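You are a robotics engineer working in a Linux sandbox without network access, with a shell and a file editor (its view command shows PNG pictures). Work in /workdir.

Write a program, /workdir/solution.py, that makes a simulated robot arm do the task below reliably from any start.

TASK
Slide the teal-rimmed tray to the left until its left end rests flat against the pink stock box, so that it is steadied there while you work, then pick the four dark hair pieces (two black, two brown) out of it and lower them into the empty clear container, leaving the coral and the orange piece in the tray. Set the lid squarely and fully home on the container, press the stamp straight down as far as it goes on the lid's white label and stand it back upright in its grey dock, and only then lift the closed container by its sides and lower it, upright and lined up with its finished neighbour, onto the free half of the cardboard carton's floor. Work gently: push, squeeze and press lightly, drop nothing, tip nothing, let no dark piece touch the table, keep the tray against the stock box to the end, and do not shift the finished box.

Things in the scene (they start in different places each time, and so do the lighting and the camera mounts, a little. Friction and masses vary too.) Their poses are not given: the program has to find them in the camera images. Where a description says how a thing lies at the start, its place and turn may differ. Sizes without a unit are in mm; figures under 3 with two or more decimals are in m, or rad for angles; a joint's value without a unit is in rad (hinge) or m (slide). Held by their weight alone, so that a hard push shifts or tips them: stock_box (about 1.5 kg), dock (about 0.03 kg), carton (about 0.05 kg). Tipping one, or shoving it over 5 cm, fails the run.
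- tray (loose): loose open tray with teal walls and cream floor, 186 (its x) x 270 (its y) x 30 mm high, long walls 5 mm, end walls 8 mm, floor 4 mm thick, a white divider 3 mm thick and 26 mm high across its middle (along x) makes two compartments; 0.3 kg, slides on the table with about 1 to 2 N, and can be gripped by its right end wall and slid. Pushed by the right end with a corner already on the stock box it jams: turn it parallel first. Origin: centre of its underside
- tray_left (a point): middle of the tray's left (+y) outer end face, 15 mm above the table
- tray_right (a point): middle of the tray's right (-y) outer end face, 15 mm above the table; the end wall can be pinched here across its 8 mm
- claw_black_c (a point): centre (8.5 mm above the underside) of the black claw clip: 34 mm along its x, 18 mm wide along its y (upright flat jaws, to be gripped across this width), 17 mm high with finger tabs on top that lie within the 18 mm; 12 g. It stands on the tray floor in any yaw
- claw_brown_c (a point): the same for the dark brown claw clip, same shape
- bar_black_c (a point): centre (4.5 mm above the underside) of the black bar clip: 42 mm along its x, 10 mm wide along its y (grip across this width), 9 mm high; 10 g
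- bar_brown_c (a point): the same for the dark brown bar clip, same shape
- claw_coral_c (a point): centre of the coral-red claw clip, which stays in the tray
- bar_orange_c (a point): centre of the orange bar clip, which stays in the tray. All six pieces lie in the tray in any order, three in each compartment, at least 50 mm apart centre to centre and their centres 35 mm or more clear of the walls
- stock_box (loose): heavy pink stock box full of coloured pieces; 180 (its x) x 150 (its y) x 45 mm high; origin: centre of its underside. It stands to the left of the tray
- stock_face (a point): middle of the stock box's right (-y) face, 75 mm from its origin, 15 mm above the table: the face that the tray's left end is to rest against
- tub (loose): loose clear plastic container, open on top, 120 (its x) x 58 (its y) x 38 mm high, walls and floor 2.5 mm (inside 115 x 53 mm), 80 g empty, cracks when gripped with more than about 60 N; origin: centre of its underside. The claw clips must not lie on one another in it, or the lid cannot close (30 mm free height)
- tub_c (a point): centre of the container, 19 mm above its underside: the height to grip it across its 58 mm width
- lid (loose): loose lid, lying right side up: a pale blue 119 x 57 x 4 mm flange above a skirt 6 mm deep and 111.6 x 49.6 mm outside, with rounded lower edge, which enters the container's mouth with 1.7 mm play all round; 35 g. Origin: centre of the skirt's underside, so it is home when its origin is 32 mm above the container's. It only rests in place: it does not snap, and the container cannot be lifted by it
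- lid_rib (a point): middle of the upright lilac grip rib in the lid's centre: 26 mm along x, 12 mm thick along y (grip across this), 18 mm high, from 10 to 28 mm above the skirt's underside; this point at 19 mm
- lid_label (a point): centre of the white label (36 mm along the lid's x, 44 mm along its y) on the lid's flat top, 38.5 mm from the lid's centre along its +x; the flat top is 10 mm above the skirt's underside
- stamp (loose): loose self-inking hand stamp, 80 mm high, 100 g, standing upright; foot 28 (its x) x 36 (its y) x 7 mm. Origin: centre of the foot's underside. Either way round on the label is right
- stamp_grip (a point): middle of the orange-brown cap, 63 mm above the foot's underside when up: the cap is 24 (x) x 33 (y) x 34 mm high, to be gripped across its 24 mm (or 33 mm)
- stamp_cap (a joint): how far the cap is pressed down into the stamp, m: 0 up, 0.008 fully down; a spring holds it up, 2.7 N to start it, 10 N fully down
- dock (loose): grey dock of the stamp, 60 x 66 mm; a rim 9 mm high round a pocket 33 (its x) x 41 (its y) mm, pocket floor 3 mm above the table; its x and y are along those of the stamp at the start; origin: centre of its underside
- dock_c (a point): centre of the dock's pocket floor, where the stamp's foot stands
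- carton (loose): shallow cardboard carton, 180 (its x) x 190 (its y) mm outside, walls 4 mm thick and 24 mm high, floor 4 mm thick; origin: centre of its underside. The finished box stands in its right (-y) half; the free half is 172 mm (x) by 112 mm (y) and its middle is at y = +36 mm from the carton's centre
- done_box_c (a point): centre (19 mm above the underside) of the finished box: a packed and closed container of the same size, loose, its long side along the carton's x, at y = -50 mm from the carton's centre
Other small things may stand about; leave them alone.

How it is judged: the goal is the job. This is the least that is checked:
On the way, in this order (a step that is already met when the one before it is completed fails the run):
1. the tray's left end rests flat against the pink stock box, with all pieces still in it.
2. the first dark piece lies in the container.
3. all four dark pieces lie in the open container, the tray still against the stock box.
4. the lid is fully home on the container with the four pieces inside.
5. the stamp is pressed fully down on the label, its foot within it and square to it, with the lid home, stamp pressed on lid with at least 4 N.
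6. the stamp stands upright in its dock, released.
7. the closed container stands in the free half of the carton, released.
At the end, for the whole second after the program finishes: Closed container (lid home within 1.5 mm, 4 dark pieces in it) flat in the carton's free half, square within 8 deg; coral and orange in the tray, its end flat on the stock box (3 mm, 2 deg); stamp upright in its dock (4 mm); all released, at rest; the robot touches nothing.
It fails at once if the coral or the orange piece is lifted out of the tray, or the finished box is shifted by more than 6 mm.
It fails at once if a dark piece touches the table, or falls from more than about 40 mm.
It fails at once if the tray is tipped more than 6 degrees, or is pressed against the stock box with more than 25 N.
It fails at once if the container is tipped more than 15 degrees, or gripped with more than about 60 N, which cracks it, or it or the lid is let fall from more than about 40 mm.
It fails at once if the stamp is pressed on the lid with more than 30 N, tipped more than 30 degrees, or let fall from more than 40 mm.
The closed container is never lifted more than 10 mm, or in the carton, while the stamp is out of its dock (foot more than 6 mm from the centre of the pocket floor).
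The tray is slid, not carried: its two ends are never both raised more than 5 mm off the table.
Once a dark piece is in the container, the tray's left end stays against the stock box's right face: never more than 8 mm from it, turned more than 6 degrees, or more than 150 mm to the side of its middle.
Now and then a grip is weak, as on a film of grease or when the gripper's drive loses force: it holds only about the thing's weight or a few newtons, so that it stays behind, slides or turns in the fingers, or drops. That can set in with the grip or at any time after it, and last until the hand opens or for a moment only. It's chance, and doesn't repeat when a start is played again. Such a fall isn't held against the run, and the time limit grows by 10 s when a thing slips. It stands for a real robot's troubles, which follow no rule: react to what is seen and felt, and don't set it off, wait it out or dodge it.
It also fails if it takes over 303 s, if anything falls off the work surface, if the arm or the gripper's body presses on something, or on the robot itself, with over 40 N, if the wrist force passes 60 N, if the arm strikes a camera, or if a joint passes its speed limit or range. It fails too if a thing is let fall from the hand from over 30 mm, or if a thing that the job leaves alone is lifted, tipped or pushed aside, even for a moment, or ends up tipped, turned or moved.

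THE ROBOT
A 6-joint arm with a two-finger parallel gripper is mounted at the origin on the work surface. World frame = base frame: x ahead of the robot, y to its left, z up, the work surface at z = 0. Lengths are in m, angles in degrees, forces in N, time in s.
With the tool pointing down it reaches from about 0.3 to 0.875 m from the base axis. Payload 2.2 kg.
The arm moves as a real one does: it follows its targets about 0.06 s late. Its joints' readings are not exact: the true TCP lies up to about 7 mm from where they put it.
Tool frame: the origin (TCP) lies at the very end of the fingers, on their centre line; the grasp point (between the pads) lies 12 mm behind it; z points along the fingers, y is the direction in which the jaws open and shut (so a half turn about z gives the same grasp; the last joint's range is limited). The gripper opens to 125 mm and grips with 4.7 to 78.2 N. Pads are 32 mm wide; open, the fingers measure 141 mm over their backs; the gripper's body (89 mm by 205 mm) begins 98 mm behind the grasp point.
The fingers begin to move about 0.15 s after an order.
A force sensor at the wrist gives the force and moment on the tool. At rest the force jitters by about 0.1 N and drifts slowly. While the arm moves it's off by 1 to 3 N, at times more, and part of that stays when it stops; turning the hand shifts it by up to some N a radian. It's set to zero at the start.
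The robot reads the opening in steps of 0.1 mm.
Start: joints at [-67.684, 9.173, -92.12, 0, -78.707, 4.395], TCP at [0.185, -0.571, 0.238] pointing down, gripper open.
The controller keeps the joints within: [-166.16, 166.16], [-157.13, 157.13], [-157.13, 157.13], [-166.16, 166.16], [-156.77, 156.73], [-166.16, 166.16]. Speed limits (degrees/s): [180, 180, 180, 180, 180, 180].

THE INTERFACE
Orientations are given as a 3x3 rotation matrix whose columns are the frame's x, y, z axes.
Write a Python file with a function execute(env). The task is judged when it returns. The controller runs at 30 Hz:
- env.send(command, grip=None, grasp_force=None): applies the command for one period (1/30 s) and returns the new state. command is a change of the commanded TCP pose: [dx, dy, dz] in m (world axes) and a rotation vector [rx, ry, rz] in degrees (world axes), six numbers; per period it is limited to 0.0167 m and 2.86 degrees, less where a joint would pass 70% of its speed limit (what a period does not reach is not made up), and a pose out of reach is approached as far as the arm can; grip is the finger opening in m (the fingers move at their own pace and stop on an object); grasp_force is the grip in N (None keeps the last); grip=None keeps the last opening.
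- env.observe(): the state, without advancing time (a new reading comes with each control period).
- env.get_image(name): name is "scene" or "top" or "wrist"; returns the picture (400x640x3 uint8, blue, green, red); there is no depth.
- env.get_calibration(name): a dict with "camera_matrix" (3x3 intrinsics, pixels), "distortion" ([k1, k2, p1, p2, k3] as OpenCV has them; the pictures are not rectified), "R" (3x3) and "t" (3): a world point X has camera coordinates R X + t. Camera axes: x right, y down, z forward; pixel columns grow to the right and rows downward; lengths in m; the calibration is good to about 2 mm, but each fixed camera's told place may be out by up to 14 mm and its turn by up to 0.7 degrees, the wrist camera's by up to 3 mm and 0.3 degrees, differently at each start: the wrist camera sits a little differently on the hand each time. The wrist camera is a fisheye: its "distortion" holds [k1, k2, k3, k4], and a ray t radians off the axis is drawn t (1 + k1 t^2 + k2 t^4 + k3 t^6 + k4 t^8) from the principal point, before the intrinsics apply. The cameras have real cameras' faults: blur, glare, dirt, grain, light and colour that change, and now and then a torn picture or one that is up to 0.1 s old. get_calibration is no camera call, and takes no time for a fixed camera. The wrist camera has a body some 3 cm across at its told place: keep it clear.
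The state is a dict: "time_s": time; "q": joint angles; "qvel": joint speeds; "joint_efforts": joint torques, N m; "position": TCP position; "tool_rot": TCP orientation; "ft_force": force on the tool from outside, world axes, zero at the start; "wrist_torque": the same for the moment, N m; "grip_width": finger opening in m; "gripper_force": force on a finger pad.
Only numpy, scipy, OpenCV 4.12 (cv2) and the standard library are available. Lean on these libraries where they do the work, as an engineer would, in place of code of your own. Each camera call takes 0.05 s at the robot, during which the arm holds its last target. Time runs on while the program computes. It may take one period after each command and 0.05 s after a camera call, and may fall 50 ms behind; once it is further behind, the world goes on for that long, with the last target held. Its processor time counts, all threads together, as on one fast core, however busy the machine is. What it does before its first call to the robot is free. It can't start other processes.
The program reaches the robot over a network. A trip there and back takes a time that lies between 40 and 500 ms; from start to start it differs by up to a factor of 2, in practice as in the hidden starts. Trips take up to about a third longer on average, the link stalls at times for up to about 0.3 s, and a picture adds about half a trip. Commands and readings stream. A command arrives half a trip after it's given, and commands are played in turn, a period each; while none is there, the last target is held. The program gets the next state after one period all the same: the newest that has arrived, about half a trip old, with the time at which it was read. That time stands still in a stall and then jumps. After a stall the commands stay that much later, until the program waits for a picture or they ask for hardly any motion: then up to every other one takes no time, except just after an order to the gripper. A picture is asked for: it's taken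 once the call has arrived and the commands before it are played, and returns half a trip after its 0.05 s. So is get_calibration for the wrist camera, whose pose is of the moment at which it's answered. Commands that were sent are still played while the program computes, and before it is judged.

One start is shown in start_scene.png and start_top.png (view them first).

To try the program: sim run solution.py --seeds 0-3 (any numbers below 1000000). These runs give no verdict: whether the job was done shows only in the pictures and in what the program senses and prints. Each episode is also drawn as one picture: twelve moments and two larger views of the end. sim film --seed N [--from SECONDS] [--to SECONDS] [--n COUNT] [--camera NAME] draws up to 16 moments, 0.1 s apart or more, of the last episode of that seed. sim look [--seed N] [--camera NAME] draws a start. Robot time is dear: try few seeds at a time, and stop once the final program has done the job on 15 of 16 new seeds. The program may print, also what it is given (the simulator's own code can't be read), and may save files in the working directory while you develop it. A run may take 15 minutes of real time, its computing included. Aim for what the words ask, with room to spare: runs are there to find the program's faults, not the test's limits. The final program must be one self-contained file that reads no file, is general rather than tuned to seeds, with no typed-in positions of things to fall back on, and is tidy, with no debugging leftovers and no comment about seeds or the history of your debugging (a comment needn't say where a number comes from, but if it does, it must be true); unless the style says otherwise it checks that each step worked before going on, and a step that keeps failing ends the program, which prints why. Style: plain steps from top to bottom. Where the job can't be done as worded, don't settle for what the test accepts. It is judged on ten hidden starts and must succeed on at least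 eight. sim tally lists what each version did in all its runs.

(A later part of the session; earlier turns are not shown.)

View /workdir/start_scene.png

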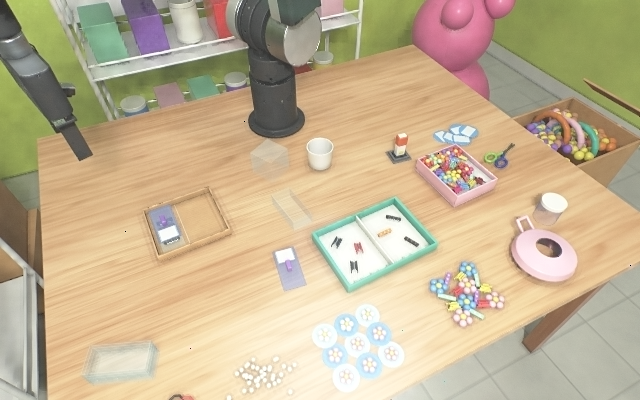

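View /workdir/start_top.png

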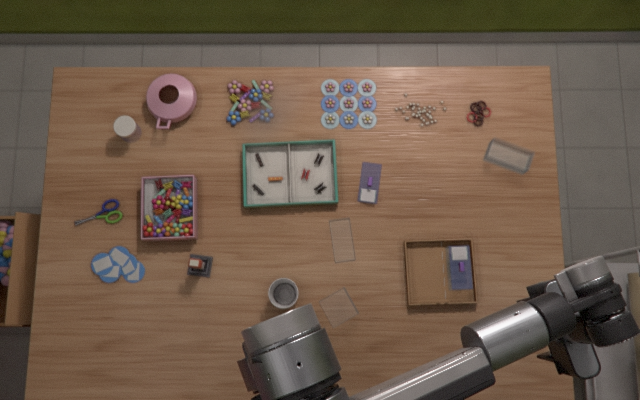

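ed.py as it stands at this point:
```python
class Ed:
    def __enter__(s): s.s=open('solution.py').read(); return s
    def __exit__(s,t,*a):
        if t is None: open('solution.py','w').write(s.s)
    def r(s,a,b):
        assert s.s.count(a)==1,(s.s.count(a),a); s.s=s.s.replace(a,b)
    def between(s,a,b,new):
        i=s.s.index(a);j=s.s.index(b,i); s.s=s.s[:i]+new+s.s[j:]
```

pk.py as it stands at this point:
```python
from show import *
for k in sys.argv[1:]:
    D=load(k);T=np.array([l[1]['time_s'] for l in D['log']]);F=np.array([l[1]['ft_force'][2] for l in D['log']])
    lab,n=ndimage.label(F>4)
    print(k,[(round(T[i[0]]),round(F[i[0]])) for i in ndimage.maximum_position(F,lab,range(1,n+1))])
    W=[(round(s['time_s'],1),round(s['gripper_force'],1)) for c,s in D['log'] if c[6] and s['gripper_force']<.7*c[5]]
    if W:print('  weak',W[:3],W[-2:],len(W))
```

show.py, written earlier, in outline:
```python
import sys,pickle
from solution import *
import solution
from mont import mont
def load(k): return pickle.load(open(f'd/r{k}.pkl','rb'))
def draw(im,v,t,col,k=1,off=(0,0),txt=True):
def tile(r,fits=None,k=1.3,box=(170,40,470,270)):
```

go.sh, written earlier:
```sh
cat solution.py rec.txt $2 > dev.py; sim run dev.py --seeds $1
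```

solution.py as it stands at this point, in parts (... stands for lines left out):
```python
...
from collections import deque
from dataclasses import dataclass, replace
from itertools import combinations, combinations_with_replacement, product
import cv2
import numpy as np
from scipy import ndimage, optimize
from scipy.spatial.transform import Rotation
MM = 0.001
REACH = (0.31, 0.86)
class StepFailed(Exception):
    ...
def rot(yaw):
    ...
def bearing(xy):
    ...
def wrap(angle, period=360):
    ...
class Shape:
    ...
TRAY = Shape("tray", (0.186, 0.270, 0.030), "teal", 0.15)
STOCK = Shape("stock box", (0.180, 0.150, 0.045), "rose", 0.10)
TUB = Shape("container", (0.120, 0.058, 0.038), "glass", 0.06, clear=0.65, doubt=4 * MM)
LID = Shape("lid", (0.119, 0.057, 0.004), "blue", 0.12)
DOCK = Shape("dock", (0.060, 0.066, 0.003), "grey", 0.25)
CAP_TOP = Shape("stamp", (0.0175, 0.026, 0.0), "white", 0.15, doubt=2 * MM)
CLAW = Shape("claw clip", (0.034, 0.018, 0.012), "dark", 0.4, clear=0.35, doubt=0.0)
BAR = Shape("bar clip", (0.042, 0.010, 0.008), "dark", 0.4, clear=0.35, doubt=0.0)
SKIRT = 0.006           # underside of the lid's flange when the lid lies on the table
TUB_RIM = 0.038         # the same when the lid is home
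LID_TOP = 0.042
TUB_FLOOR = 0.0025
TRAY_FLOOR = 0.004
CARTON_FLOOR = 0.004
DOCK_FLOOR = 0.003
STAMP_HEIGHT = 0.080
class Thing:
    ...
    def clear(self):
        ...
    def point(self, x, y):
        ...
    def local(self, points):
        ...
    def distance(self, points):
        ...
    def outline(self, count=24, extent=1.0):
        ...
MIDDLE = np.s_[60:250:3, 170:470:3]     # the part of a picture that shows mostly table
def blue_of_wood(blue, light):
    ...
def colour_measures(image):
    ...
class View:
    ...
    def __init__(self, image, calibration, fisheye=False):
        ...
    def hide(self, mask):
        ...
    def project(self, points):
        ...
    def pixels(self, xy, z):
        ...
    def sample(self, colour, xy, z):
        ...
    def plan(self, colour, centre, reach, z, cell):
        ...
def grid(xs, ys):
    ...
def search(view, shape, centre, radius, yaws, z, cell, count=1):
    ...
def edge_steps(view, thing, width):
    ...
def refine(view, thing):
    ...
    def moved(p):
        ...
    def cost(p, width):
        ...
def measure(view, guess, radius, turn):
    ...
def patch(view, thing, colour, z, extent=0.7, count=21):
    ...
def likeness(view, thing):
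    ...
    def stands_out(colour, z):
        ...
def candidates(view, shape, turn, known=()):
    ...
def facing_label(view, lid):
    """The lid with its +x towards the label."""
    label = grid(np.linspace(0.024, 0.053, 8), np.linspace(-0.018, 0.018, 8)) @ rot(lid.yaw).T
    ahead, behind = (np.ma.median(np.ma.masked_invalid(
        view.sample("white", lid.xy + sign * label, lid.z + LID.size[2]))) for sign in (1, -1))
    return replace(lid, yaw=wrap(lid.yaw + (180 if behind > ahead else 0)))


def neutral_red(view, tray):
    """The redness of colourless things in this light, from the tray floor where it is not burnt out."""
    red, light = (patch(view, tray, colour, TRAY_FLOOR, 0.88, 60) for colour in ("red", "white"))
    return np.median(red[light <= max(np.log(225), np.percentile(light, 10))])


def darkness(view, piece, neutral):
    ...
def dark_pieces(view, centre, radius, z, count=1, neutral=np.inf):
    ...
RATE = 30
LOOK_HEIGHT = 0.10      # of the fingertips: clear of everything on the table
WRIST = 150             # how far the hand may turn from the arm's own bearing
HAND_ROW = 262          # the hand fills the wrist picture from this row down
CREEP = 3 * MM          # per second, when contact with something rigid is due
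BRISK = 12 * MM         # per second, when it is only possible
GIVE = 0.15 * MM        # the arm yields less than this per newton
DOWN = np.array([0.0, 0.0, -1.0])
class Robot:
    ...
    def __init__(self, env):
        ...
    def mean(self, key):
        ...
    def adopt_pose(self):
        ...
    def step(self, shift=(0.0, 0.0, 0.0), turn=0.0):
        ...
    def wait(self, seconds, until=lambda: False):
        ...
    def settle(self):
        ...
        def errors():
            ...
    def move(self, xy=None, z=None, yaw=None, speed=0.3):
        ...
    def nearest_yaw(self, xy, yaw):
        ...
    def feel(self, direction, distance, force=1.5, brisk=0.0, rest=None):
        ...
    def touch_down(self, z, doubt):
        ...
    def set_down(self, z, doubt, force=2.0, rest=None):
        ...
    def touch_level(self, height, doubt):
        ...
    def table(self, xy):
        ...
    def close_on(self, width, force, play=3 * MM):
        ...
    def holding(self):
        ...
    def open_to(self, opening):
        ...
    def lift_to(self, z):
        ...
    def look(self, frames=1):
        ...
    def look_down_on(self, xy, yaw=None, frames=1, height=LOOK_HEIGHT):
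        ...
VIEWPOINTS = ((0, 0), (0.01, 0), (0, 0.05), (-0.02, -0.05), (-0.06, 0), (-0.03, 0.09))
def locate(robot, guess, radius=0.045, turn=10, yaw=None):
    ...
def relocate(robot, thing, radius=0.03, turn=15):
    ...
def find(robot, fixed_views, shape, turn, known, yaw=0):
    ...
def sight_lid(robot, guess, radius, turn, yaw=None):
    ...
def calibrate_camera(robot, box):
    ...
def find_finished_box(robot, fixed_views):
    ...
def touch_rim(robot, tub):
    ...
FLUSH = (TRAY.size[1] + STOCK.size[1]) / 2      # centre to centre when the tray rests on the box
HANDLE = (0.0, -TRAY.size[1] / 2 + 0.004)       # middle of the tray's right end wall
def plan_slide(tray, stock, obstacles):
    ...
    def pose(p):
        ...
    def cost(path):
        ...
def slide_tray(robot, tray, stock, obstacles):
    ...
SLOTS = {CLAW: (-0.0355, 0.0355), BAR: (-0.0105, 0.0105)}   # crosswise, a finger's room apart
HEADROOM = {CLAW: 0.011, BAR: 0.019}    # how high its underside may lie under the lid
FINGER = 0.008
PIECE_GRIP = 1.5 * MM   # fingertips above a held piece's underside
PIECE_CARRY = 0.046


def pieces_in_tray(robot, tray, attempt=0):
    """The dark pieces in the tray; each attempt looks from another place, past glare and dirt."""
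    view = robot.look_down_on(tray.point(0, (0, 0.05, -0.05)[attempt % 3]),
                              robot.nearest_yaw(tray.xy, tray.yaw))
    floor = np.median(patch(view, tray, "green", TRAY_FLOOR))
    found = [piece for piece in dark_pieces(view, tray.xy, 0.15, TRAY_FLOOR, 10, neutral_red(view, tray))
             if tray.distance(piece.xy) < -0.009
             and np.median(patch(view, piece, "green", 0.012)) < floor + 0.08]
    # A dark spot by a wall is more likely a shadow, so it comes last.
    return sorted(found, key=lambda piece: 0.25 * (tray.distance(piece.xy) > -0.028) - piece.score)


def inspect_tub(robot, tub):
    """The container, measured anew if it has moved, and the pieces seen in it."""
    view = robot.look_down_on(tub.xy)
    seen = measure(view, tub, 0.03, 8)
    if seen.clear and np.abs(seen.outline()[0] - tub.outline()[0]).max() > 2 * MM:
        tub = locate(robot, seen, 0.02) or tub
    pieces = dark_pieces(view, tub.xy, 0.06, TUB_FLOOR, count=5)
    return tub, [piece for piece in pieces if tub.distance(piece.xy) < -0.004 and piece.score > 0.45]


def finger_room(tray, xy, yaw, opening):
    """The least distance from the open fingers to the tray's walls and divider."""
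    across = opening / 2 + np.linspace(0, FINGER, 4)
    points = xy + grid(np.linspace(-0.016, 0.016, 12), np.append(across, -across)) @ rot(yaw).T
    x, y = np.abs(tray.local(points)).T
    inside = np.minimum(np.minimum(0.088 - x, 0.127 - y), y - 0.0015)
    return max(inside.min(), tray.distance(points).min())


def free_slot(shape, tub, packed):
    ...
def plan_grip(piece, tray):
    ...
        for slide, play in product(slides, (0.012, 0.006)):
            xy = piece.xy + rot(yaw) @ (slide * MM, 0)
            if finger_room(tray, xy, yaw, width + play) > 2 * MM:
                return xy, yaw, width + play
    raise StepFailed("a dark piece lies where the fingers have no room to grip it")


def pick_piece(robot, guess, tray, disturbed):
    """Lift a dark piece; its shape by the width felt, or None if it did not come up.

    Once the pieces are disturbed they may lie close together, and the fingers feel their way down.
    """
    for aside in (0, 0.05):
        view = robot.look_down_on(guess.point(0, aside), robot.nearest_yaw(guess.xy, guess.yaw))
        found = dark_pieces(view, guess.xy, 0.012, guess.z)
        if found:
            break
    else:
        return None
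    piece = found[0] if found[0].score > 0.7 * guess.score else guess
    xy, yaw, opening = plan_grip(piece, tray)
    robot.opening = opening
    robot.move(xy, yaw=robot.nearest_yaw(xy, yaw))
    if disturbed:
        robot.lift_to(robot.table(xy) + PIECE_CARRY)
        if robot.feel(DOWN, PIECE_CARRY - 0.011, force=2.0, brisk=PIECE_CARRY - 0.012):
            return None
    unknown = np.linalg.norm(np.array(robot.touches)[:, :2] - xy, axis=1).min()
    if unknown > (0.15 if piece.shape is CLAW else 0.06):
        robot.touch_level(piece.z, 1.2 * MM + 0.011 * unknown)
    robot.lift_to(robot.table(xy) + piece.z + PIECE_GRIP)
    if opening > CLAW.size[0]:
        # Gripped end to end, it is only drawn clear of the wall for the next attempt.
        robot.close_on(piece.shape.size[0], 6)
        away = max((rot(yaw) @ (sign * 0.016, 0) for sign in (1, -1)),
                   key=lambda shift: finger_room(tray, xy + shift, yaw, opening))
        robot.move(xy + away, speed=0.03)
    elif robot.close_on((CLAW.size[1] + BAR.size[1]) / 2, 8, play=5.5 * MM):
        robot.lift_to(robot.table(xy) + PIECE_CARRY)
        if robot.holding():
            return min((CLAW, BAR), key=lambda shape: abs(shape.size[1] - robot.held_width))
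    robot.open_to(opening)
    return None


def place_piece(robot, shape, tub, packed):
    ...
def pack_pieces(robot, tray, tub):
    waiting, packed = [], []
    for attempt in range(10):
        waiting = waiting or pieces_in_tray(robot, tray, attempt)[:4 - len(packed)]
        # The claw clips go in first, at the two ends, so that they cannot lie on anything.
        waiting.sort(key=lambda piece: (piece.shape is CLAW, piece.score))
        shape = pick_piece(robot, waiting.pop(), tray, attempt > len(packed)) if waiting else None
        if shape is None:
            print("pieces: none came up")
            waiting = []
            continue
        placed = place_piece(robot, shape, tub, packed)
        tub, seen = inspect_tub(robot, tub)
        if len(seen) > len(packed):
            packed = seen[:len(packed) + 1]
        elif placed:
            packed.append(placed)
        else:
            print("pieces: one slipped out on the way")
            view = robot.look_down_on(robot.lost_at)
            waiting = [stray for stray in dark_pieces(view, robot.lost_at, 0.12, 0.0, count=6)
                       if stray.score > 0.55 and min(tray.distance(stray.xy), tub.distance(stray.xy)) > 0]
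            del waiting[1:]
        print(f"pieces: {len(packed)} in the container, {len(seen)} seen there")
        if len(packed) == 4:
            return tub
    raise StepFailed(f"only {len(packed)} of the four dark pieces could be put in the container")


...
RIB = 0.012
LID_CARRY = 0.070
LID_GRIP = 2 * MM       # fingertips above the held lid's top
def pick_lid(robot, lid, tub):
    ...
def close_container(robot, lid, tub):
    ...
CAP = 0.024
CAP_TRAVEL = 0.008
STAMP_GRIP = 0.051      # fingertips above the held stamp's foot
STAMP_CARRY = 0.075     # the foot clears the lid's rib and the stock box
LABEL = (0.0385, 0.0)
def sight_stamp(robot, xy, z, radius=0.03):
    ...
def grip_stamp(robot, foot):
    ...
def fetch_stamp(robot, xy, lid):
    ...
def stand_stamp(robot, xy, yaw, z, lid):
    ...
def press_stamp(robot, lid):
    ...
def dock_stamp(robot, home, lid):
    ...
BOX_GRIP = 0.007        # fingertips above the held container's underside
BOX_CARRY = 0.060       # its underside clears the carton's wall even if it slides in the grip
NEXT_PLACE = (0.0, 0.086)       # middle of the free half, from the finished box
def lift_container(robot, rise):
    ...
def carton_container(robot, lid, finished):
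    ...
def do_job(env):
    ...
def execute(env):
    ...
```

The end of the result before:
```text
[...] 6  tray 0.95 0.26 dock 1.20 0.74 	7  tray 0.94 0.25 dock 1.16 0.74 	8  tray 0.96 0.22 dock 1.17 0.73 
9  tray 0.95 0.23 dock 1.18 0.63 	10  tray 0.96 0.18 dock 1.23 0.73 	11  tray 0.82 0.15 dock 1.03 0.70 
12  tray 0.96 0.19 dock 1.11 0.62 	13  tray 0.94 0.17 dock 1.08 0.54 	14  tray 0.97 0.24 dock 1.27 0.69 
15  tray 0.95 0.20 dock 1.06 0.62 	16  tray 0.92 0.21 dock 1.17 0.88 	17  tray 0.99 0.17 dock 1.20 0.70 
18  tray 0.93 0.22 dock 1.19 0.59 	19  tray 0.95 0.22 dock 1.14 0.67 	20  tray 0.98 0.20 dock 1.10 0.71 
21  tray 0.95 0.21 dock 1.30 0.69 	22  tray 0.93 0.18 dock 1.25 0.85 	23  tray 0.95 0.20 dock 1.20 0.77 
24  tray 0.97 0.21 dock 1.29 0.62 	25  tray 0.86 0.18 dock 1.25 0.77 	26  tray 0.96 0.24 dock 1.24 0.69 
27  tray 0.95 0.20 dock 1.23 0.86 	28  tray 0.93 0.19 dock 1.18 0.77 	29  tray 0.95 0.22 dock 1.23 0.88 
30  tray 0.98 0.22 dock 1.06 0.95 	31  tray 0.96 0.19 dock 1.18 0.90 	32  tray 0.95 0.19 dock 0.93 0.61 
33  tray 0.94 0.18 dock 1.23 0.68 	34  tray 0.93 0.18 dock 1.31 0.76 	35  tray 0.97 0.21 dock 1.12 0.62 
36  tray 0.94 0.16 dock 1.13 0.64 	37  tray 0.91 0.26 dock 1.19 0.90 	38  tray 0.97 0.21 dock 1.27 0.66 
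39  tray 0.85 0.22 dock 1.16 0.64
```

```bash
cd /workdir; python3 - <<'E'
from ed import *
with Ed() as e:
    e.between("def neutral_red","    kept = []\n    for piece",'''def is_coloured(view, piece, tray):
    """Whether a piece in the tray is the coral or the orange one."""
    # The light's own tint shows on the tray's floor, wherever that is not burnt out.
    red, light = (patch(view, tray, colour, TRAY_FLOOR, 0.88, 60) for colour in ("red", "white"))
    neutral = np.median(red[light <= max(np.log(225), np.percentile(light, 10))])
    redder = np.percentile(patch(view, piece, "red", piece.z + 0.008, 1.0), 88) - neutral
    darker = (np.percentile(patch(view, piece, "dark", piece.z + 0.008, 0.8), 65)
              - np.median(patch(view, piece, "dark", piece.z, 3.0)))
    return redder > 0.48 * max(darker, 0.2)


def darkness(view, piece):
    """How much darker a piece is than what lies beside its two darker sides."""
    points, normals = piece.outline(count=10)
    beside = np.ma.masked_invalid(view.sample("dark", points + 7 * MM * normals, piece.z))
    inside = np.percentile(patch(view, piece, "dark", piece.z + 0.008, 0.8), 65)
    darker = np.sort(inside - np.ma.median(beside, axis=1).compressed())
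    return darker[:2].mean() if len(darker) >= 3 else 0.0


def dark_pieces(view, centre, radius, z, count=1):
    """The pieces within radius of centre that are darker than what they lie on, clearest first."""
    found = []
    for shape in (CLAW, BAR):
        for piece in search(view, shape, centre, radius, range(-90, 90, 6), z, 1.2 * MM, count):
            if darkness(view, piece) > 0.15:
                piece = refine(view, piece)
                contrast = np.tanh(darkness(view, piece) / 0.5)
                found.append(replace(piece, score=(piece.score + contrast) / 2))
''')
    e.r("TRAY_FLOOR, 10, neutral_red(view, tray))\n             if tray.distance(piece.xy) < -0.009\n","TRAY_FLOOR, count=10)\n             if tray.distance(piece.xy) < -0.009 and not is_coloured(view, piece, tray)\n")
    e.r("        if found:\n            break","        if found and not (tray.distance(guess.xy) < 0 and is_coloured(view, found[0], tray)):\n            break")
    e.between("    # A dark spot by a wall","def inspect_tub",'''    # A dark spot by a wall is more likely a shadow, so it counts for less.
    found = [replace(piece, score=piece.score - 0.25 * (wall_distance(tray, piece.xy) < 0.02))
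             for piece in found]
    return sorted((piece for piece in found if piece.clear), key=lambda piece: -piece.score)


''')
    e.r('''    x, y = np.abs(tray.local(points)).T
    inside = np.minimum(np.minimum(0.088 - x, 0.127 - y), y - 0.0015)
    return max(inside.min(), tray.distance(points).min())''','''    return max(wall_distance(tray, points), tray.distance(points).min())''')
    e.r("def pieces_in_tray",'''def wall_distance(tray, points):
    """The least distance from points in the tray to its walls and divider."""
    x, y = np.abs(tray.local(points)).T
    return np.min([0.088 - x, 0.127 - y, y - 0.0015])


def pieces_in_tray''')
    e.r("tray, attempt > len(packed))","tray, disturbed)")
    e.r("waiting, packed = [], []","waiting, packed, disturbed = [], [], False")
    e.r('''none came up")
            waiting = []''','''none came up")
            waiting, disturbed = [], True''')
    e.r("            del waiting[1:]\n","            waiting, disturbed = waiting[:1], True\n")
E
cat > inj.txt <<'E'

# ======== fault injection: let go for a moment
_done=set(); _until=[0]; _st2=Robot.step; _g=[None]
def _step2(self,*a,**k):
    ev=_D['ev'][-1][1] if _D['ev'] else ''
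    if not self.held_width: _g[0]=None
    elif _g[0] is None: _g[0]=self.position.copy()
    else:
        d=self.position-_g[0]
        for i,(e,kind,v) in enumerate(PLAN):
            if i not in _done and _t()>_until[0]+3 and e==ev and (d[2] if kind=='z' else np.hypot(*d[:2]))>v:
                _done.add(i);_until[0]=_t()+.6;print('INJECT',e,kind,v);_g.append(self.held_width+.005)
    o=self.opening
    if _t()<_until[0]: self.opening=_g[-1]
    _st2(self,*a,**k); self.opening=o
Robot.step=_step2
E
(cat inj.txt; echo "PLAN=[('slide_tray','h',.01),('pick_piece','z',.012),('close_container','z',.01),('press_stamp','z',.001),('carton_container','z',.003)]")>i1.txt
(cat inj.txt; echo "PLAN=[('place_piece','h',.0001),('close_container','h',.03),('dock_stamp','z',.043),('carton_container','h',.005)]")>i2.txt
sh go.sh 24; sh go.sh 7 i1.txt; sh go.sh 4 i2.txt
```

```text
seed 24: ran (238.26 s, 4.83 s of it while the program computed)
  peaks (forces smoothed over 0.04 s; joint_speed as a share of its limit): {'wrist_N': 14.54, 'joint_speed': 0.59}
  printed:
      63.9 tray: -1.5 mm from the stock box, turned -0.1 degrees
      86.1 pieces: 1 in the container, 1 seen there
     108.0 pieces: 2 in the container, 2 seen there
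     127.9 pieces: 3 in the container, 3 seen there
     149.8 pieces: 4 in the container, 4 seen there
     179.5 lid: its top is -0.0 mm above home
     203.6 stamp: pressed 8.1 mm with 14.2 N
     216.2 stamp: stands 0.4 mm from where it stood
     236.3 container: 0.5 mm and 0.1 degrees from its place
     236.3 Done.
    KEY 06779 cam [  64.3  -17.9 -204.4] touch [[593.5, -210.2, -4.0], [639.8, 115.6, -3.9], [541.7, 111.6, -3.5], [567.8, 290.0, -3.9]]
seed 24 drawn, picture: /workdir/pics/film_19_24.png
1 run
seed 7: ran (255.34 s, 5.19 s of it while the program computed)
  peaks (forces smoothed over 0.04 s; joint_speed as a share of its limit): {'wrist_N': 13.65, 'joint_speed': 0.59}
  printed:
      40.2 INJECT slide_tray h 0.01
      48.6 tray: -2.1 mm from the stock box, turned 0.1 degrees
      57.4 INJECT pick_piece z 0.012
      59.0 pieces: none came up
      83.0 pieces: 1 in the container, 1 seen there
     104.7 pieces: 2 in the container, 2 seen there
     128.9 pieces: 3 in the container, 3 seen there
     152.0 pieces: 4 in the container, 4 seen there
     161.8 INJECT close_container z 0.01
     163.3 lid: not home, looking for it again
     184.0 lid: its top is -0.1 mm above home
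     193.6 INJECT press_stamp z 0.001
     195.1 stamp: it slipped out of the fingers
     213.5 stamp: pressed 8.1 mm with 13.8 N
     225.4 stamp: stands 0.8 mm from where it stood
     230.5 INJECT carton_container z 0.003
     235.4 container: 363.4 mm and 9.5 degrees from its place
     253.5 container: 0.8 mm and 0.1 degrees from its place
     253.5 Done.
    KEY 15475 cam [  67.4  -19.5 -203. ] touch [[651.7, -182.1, -4.1], [601.5, 146.0, -3.9], [535.7, 261.7, -3.8], [533.0, 79.8, -3.5]]
seed 7 drawn, picture: /workdir/pics/film_20_7.png
1 run
seed 4: ran (286.71 s, 5.22 s of it while the program computed)
  peaks (forces smoothed over 0.04 s; joint_speed as a share of its limit): {'wrist_N': 14.21, 'joint_speed': 0.62}
  printed:
      48.4 tray: -1.5 mm from the stock box, turned 0.2 degrees
      58.6 INJECT place_piece h 0.0001
      63.0 pieces: one slipped out on the way
      65.2 pieces: 0 in the container, 0 seen there
      88.8 pieces: 1 in the container, 1 seen there
     110.9 pieces: 2 in the container, 2 seen there
     135.1 pieces: 3 in the container, 3 seen there
     158.4 pieces: 4 in the container, 4 seen there
     172.2 INJECT close_container h 0.03
     174.8 lid: not home, looking for it again
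     198.1 lid: its top is -0.0 mm above home
     221.1 stamp: pressed 8.1 mm with 14.0 N
     221.8 INJECT dock_stamp z 0.043
     223.0 stamp: it slipped out of the fingers
     239.9 stamp: stands 0.3 mm from where it stood
     255.5 container: 239.5 mm and -5.1 degrees from its place
     260.7 INJECT carton_container h 0.005
     268.5 container: 212.2 mm and -4.7 degrees from its place
     284.8 container: 0.3 mm and 0.0 degrees from its place
     284.8 Done.
    KEY 86670 cam [  66.4  -20.4 -204.8] touch [[609.2, -231.8, -4.1], [474.1, 96.8, -3.3], [473.2, 237.8, -3.5], [561.2, 109.1, -3.6]]
seed 4 drawn, picture: /workdir/pics/film_21_4.png
1 run
```

```bash
cd /workdir; python3 pk.py 86670 15475 06779; python3 show.py v 86670 238 270;python3 show.py l 86670 243 253 10; python3 - <<'E'
from show import *
import glob
for fn in glob.glob('d/r*.pkl'):
    D=load(fn[3:8]);t=[t for t,n in D['ev'] if n=='carton_container']
    if t:print(fn,[(round(r['fits'][0][3]*1e3,1).item(),round(r['fits'][0][4],2)) for r in D['views'] if r['t']>t[0]])
E
```

View /workdir/m.png

```text
86670 [(26, 5), (56, 8), (86, 5), (108, 5), (108, 4), (122, 7), (132, 5), (146, 7), (155, 4), (169, 7), (186, 7), (196, 6), (198, 7), (220, 13), (252, 6), (281, 14)]
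  weak [(58.9, 0.0), (58.9, 0.0), (58.9, 0.0)] [(261.6, 0.0), (261.7, 0.0)] 81
15475 [(25, 5), (41, 5), (46, 8), (56, 6), (80, 4), (102, 5), (116, 6), (126, 4), (140, 9), (149, 4), (160, 8), (172, 11), (181, 6), (184, 6), (213, 13), (250, 8)]
  weak [(40.5, 0.0), (40.6, 0.5), (40.6, 0.5)] [(231.4, 0.0), (231.5, 0.0)] 109
06779 [(33, 6), (73, 7), (83, 7), (102, 6), (115, 7), (125, 7), (136, 8), (146, 6), (168, 9), (177, 8), (180, 8), (203, 15), (232, 9)]
239.9 stamp [351.5 288.5] yaw 21.2 z 80.7 sc 1.00
244.5 lid [ 609.9 -231.9] yaw 0.2 z 34.3 sc 1.00
246.1 lid [ 609.8 -231.9] yaw -0.0 z 89.2 sc 1.00
254.6 lid [ 609.1 -231.4] yaw 0.4 z 34.4 sc 1.00
255.5 lid [ 609.4 -231.6] yaw 0.4 z 33.8 sc 1.00
258.6 lid [ 609.9 -231.4] yaw 0.1 z 34.1 sc 1.00
260.1 lid [ 609.9 -231.6] yaw -0.1 z 92.9 sc 1.00
265.5 lid [ 537.  -235.3] yaw 1.2 z 43.6 sc 0.48
267.0 lid [ 581.8 -234.1] yaw 0.7 z 34.6 sc 1.00
268.5 lid [ 582.3 -233.8] yaw 0.9 z 34.4 sc 0.97
[(6, 'calibrate_camera'), (12, 'find'), (15, 'find'), (19, 'touch_rim'), (27, 'find'), (30, 'find'), (34, 'find'), (38, 'slide_tray'), (48, 'pack_pieces'), (49, 'pick_piece'), (58, 'place_piece'), (68, 'pick_piece'), (79, 'place_piece'), (89, 'pick_piece'), (100, 'place_piece'), (111, 'pick_piece'), (124, 'place_piece'), (135, 'pick_piece'), (148, 'place_piece'), (162, 'close_container'), (202, 'fetch_stamp'), (208, 'press_stamp'), (222, 'dock_stamp'), (224, 'fetch_stamp'), (240, 'carton_container')]
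243.00 [ 609.  -231.9   47.8] 0.2 [ 610.8 -232.7   80.2] [0.9 0.3 0.6] w 70.0/70.0 f 0.0
243.34 [ 609.  -231.9   12.7] 0.2 [ 608.9 -232.    39.9] [ 0.6 -0.  -0.5] w 70.0/70.0 f 0.0
243.68 [ 609.  -231.9    2.9] 0.2 [ 608.2 -231.8    7.1] [ 0.5  0.3 -1. ] w 68.5/70.0 f 0.0
244.01 [ 609.  -231.9    2.9] 0.2 [ 609.1 -232.     3. ] [ 0.1  0.2 -0.4] w 53.5/68.8 f 0.0
244.34 [ 609.  -231.9    2.9] 0.2 [ 609.1 -232.     3. ] [ 0.3 -0.  -0.8] w 49.0/57.9 f 18.0
244.95 [ 609.  -231.9    5.6] 0.2 [ 609.1 -231.9    3. ] [ 0.3 -0.2 -0. ] w 49.0/57.9 f 18.0
245.28 [ 609.  -231.9   31.5] 0.2 [ 606.8 -231.1   10.5] [-0.  -0.1 -3. ] w 49.0/57.9 f 18.0
245.62 [ 609.  -231.9   58.7] 0.2 [ 608.8 -231.7   42.8] [-0.2  0.1 -2.1] w 49.0/57.9 f 18.0
245.97 [ 609.  -231.9   62.9] 0.2 [ 609.5 -231.9   63.4] [ 0.1  0.1 -1.6] w 49.0/57.9 f 18.0
246.56 [ 609.  -231.9   62.5] 0.2 [ 609.1 -231.7   63.2] [ 0.   0.2 -1.9] w 49.0/57.9 f 18.0
246.89 [ 609.  -231.9   58.5] 0.2 [ 609.1 -231.8   61.4] [ 0.2  0.1 -2. ] w 49.0/57.9 f 18.0
247.22 [ 609.  -231.9   54.5] 0.2 [ 609.2 -231.8   57.1] [ 0.2  0.1 -1.9] w 49.0/57.9 f 18.0
247.56 [ 609.  -231.9   50.5] 0.2 [ 609.  -231.8   53. ] [-0.1  0.2 -1.8] w 49.0/57.9 f 18.0
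247.88 [ 609.  -231.9   46.5] 0.2 [ 609.  -231.8   49. ] [ 0.1  0.  -2.1] w 49.0/57.9 f 18.0
248.22 [ 609.  -231.9   42.5] 0.2 [ 609.  -231.8   45. ] [ 0.4  0.1 -1.9] w 49.0/57.9 f 18.0
248.55 [ 609.  -231.9   38.5] 0.2 [ 609.  -231.8   41. ] [ 0.2 -0.2 -1.6] w 49.0/57.9 f 18.0
248.88 [ 609.  -231.9   34.5] 0.2 [ 608.9 -232.1   37. ] [ 0.2  0.1 -1.9] w 49.0/57.9 f 18.0
249.22 [ 609.  -231.9   30.5] 0.2 [ 608.9 -232.1   33. ] [ 0.4 -0.1 -2.1] w 49.0/57.9 f 18.0
249.55 [ 609.  -231.9   26.5] 0.2 [ 608.9 -232.1   29.1] [ 0.2 -0.1 -1.7] w 49.0/57.9 f 18.0
249.89 [ 609.  -231.9   22.5] 0.2 [ 608.9 -232.1   25. ] [ 0.1 -0.1 -1.8] w 49.0/57.9 f 18.0
250.22 [ 609.  -231.9   18.5] 0.2 [ 608.9 -232.1   21. ] [ 0.1  0.5 -1.9] w 49.0/57.9 f 18.0
250.55 [ 609.  -231.9   14.5] 0.2 [ 608.9 -232.1   17.1] [ 0.3  0.  -1.9] w 49.0/57.9 f 18.0
250.88 [ 609.  -231.9   10.5] 0.2 [ 608.9 -232.1   13.2] [ 0.4  0.2 -1.9] w 49.0/57.9 f 18.0
251.22 [ 609.  -231.9    7.3] 0.2 [ 608.9 -232.1    9. ] [-0.   0.  -1.8] w 49.0/57.9 f 18.0
251.56 [ 609.  -231.9    8.1] 0.2 [ 609.  -232.1    7.9] [-1.   1.   4.6] w 60.3/57.9 f 18.0
251.89 [ 609.  -231.9    8.1] 0.2 [ 609.2 -232.2    7.2] [-0.1  0.  -0.7] w 70.0/60.9 f 0.0
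252.22 [ 609.  -231.9    9.3] 0.2 [ 608.9 -232.1    7.5] [ 0.3  0.  -0.5] w 70.0/70.0 f 0.0
252.56 [ 609.  -231.9   34.3] 0.2 [ 606.8 -231.5   13.3] [ 0.   0.1 -1.3] w 70.0/70.0 f 0.0
252.88 [ 609.  -231.9   70.2] 0.2 [ 609.1 -232.2   46.9] [ 0.4  0.5 -0.8] w 70.0/70.0 f 0.0
d/r15475.pkl [(33.4, 1.0), (92.5, 0.3), (34.1, 1.0), (33.5, 1.0), (34.4, 1.0), (94.6, 1.0), (38.9, 0.99), (37.7, 0.99)]
d/r53964.pkl [(72.9, 1.0), (39.4, 0.99), (39.6, 0.99)]
d/r86670.pkl [(34.3, 1.0), (89.2, 1.0), (34.4, 1.0), (33.8, 1.0), (34.1, 1.0), (92.9, 1.0), (43.6, 0.48), (34.6, 1.0), (34.4, 0.97), (35.3, 0.99), (90.3, 0.99), (40.2, 0.99), (40.6, 0.99)]
d/r64948.pkl [(35.1, 0.91), (72.9, 0.89), (41.4, 0.96), (40.7, 0.95)]
d/r68793.pkl [(37.0, 1.0), (96.7, 1.0), (39.8, 1.0), (39.6, 1.0)]
d/r43177.pkl [(34.8, 0.94), (72.2, 0.79), (40.4, 0.95), (40.5, 0.87)]
d/r06779.pkl [(35.3, 0.87), (95.1, 0.72), (39.4, 0.85), (39.1, 0.86)]
d/r28735.pkl [(72.2, 1.0), (41.3, 1.0), (39.8, 1.0)]
d/r21662.pkl [(34.6, 1.0), (94.3, 1.0), (37.2, 0.98), (41.3, 0.99)]
d/r10384.pkl [(34.1, 0.91), (72.3, 0.9), (38.9, 0.76), (39.6, 0.93)]
d/r16607.pkl [(73.0, 1.0), (40.8, 0.98), (39.9, 0.98)]
```

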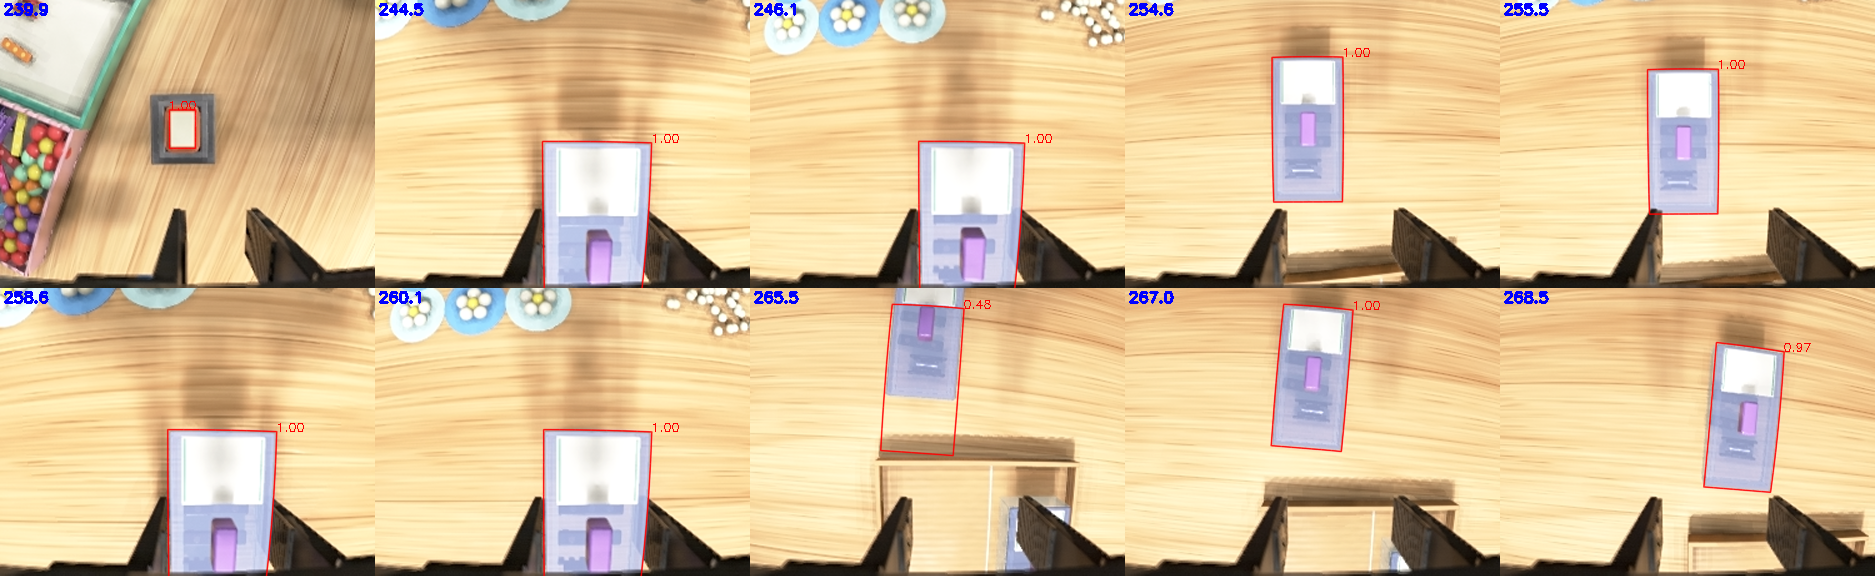

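```bash
cd /workdir; python3 - <<'E'
from show import *
D=load('86670')
for a,b in((245.0,245.7),(271.8,273)):
  for c,s in D['log']:
    if a<s['time_s']<b:print('%.2f'%s['time_s'],s['position']*1e3,s['ft_force'],s['wrist_torque']*100,round(s['grip_width']*1e3,1),round(s['gripper_force'],1))
V=[r for r in D['views'] if 244<r['t']<247 or 269<r['t']<276]
mont([tile(r,[],4,(260,140,400,275)) for r in V],2)
E
```

View /workdir/m.png

```text
245.02 [ 609.1 -231.9    3. ] [ 0.4 -0.2 -0.1] [ 4.2 -0.5 -0.2] 57.9 18.0
245.06 [ 609.1 -231.9    3. ] [ 0.3 -0.2 -0.2] [ 2.7 -1.3  0.7] 57.9 18.0
245.10 [ 609.1 -231.8    3. ] [ 0.6 -0.3 -1.5] [ 1.4 -5.3  0.9] 57.9 18.0
245.12 [ 608.8 -231.7    3.1] [ 0.9 -0.2 -2.5] [ 3.  -7.   0.2] 57.9 18.0
245.16 [ 608.1 -231.5    3.6] [ 0.3  0.2 -2.9] [ 5.8  1.8 -0.2] 57.9 18.0
245.20 [ 607.3 -231.2    5. ] [-0.3  0.1 -3.2] [ 7.2  7.6 -0.1] 57.9 18.0
245.22 [ 607.1 -231.2    5.9] [-0.  -0.2 -3.1] [ 7.1  4.6 -0. ] 57.9 18.0
245.27 [ 606.9 -231.1    9.2] [ 0.2 -0.3 -3.2] [ 3.9 -4.  -0.6] 57.9 18.0
245.28 [ 606.8 -231.1   10.5] [-0.  -0.1 -3. ] [ 3.5  1.  -0.2] 57.9 18.0
245.33 [ 606.7 -231.    14.9] [-0.4 -0.2 -2.7] [ 6.6  4.5 -0.7] 57.9 18.0
245.36 [ 606.9 -231.1   17.4] [-0.4  0.2 -2.6] [5.9 5.8 1.1] 57.9 18.0
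245.40 [ 607.6 -231.3   21.8] [ 0.1 -0.4 -2.2] [3.2 1.9 0.9] 57.9 18.0
245.43 [ 608.3 -231.6   25.3] [ 0.5 -0.1 -1.3] [ 3.4 -1.2  0.1] 57.9 18.0
245.46 [ 608.7 -231.7   27.9] [ 0.7 -0.5 -1.6] [ 3.  -2.2  0.3] 57.9 18.0
245.50 [ 609.  -231.7   31.9] [-0.  -0.2 -1.5] [ 5.8 -4.2 -0.1] 57.9 18.0
245.53 [ 609.1 -231.7   35. ] [ 0.3 -0.  -1.5] [2.8 0.3 0.9] 57.9 18.0
245.57 [ 609.  -231.7   37.9] [ 0.3  0.3 -1.8] [5.1 1.7 0.4] 57.9 18.0
245.59 [ 608.9 -231.7   40. ] [-0.1  0.2 -1.9] [ 4.3  2.2 -1. ] 57.9 18.0
245.62 [ 608.8 -231.7   42.8] [-0.2  0.1 -2.1] [6.3 1.2 0.2] 57.9 18.0
245.67 [ 608.8 -231.7   46.4] [ 0.2  0.3 -2.1] [4.7 0.2 0.5] 57.9 18.0
245.69 [ 608.8 -231.6   48.5] [ 0.2  0.3 -1.8] [ 5.7  0.9 -0. ] 57.9 18.0
271.83 [ 582.2 -234.1    7. ] [0.5 0.  0.1] [ 8.1 -7.   0.9] 57.9 18.0
271.87 [ 582.2 -234.1    7. ] [ 0.5 -0.1  0.1] [ 6.7 -8.7 -0.8] 57.9 18.0
271.89 [ 582.2 -234.1    7. ] [0.7 0.  0.2] [ 7.1 -8.2 -0.9] 57.9 18.0
271.93 [ 582.2 -234.1    7. ] [0.5 0.  0.1] [ 6.9 -7.6  0.6] 57.9 18.0
271.96 [ 582.2 -234.1    7. ] [ 0.5 -0.   0.2] [ 7.2 -7.   1.2] 57.9 18.0
272.01 [ 582.2 -234.1    7. ] [ 0.5 -0.   0.3] [ 7.6 -7.1 -0.1] 57.9 18.0
272.04 [ 582.2 -234.1    7. ] [ 0.7 -0.   0.2] [ 8.8 -6.7 -0.7] 57.9 18.0
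272.07 [ 582.1 -234.1    7. ] [ 0.8 -0.1 -1.4] [ 3.3 -8.8 -1.4] 57.9 18.0
272.11 [ 581.8 -234.     7.1] [ 0.6  0.  -2.9] [ 1.9 -5.3 -1.2] 57.9 18.0
272.12 [ 581.4 -233.8    7.2] [ 0.3  0.2 -3.1] [ 5.7 -1.1 -0.8] 57.9 18.0
272.18 [ 580.6 -233.6    8.3] [-0.3  0.4 -2.8] [6.3 6.5 0.9] 57.9 18.0
272.19 [ 580.6 -233.6    8.9] [ 0.4  0.  -2.6] [5.4 1.9 0. ] 57.9 18.0
272.23 [ 580.4 -233.5   10.8] [ 1.  -0.1 -2.6] [ 1.3 -5.6  0.8] 57.9 18.0
272.27 [ 579.7 -233.3   13.4] [-0.1  0.2 -3.1] [6.4 3.9 0.9] 57.9 18.0
272.31 [ 579.3 -233.1   15.9] [-0.5  0.8 -3.3] [ 7.8  7.9 -0.9] 57.9 18.0
272.34 [ 579.4 -233.1   18.8] [-0.   0.5 -3.3] [ 8.8  7.4 -1. ] 57.9 18.0
272.38 [ 579.9 -233.3   22.2] [ 0.1  0.3 -3.3] [ 6.   6.7 -0.2] 57.9 18.0
272.41 [ 580.7 -233.6   25.7] [ 0.9  0.3 -2.5] [ 4.6 -1.  -1.2] 57.9 18.0
272.44 [ 581.4 -233.8   29.1] [ 1.2 -0.3 -2.3] [ 4.6 -3.9 -1.3] 57.9 18.0
272.46 [ 581.7 -233.9   30.8] [ 0.9 -0.2 -2.3] [ 2.7 -1.7 -1.6] 57.9 18.0
272.51 [ 582.  -234.    35.4] [ 0.9  0.6 -2.1] [ 4.3 -2.5  0.6] 57.9 18.0
272.54 [ 582.  -234.    38.3] [ 0.6  0.6 -2.2] [ 5.3  0.7 -0.2] 57.9 18.0
272.57 [ 581.9 -234.    41.1] [-0.   0.4 -2.3] [4.7 2.  0.7] 57.9 18.0
272.60 [ 581.8 -234.    43.1] [ 0.3  0.  -2.2] [4.3 2.7 0.5] 57.9 18.0
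272.64 [ 581.7 -233.9   46.5] [ 0.5  0.  -2. ] [6.6 1.2 0.5] 57.9 18.0
272.68 [ 581.7 -233.9   49.3] [ 0.3  0.1 -2.2] [ 4.7  2.6 -2.3] 57.9 18.0
272.71 [ 581.8 -233.8   52. ] [ 0.1  0.4 -2.6] [4.4 4.2 1.6] 57.9 18.0
272.74 [ 582.  -233.8   54.7] [ 0.5  0.5 -2.3] [ 7.2  1.7 -1.3] 57.9 18.0
272.77 [ 582.2 -233.8   56.6] [ 0.2  0.4 -2. ] [ 4.7  1.9 -0.6] 57.9 18.0
272.81 [ 582.5 -233.9   59.4] [ 0.1  0.3 -1.8] [ 5.2 -0.3  0.1] 57.9 18.0
272.84 [ 582.7 -234.    61.1] [ 0.1  0.  -1.5] [ 3.4  0.4 -0. ] 57.9 18.0
272.88 [ 582.8 -234.    62.4] [ 0.3  0.1 -1.5] [ 5.2  0.7 -1. ] 57.9 18.0
272.90 [ 582.8 -234.    63. ] [ 0.4  0.1 -1.8] [3.4 1.  0.9] 57.9 18.0
272.93 [ 582.6 -233.9   63.4] [ 0.5  0.  -1.7] [ 4.6 -0.5 -0.1] 57.9 18.0
272.97 [ 582.4 -233.9   63.4] [ 0.4  0.2 -1.6] [ 4.5  0.8 -0.4] 57.9 18.0
```

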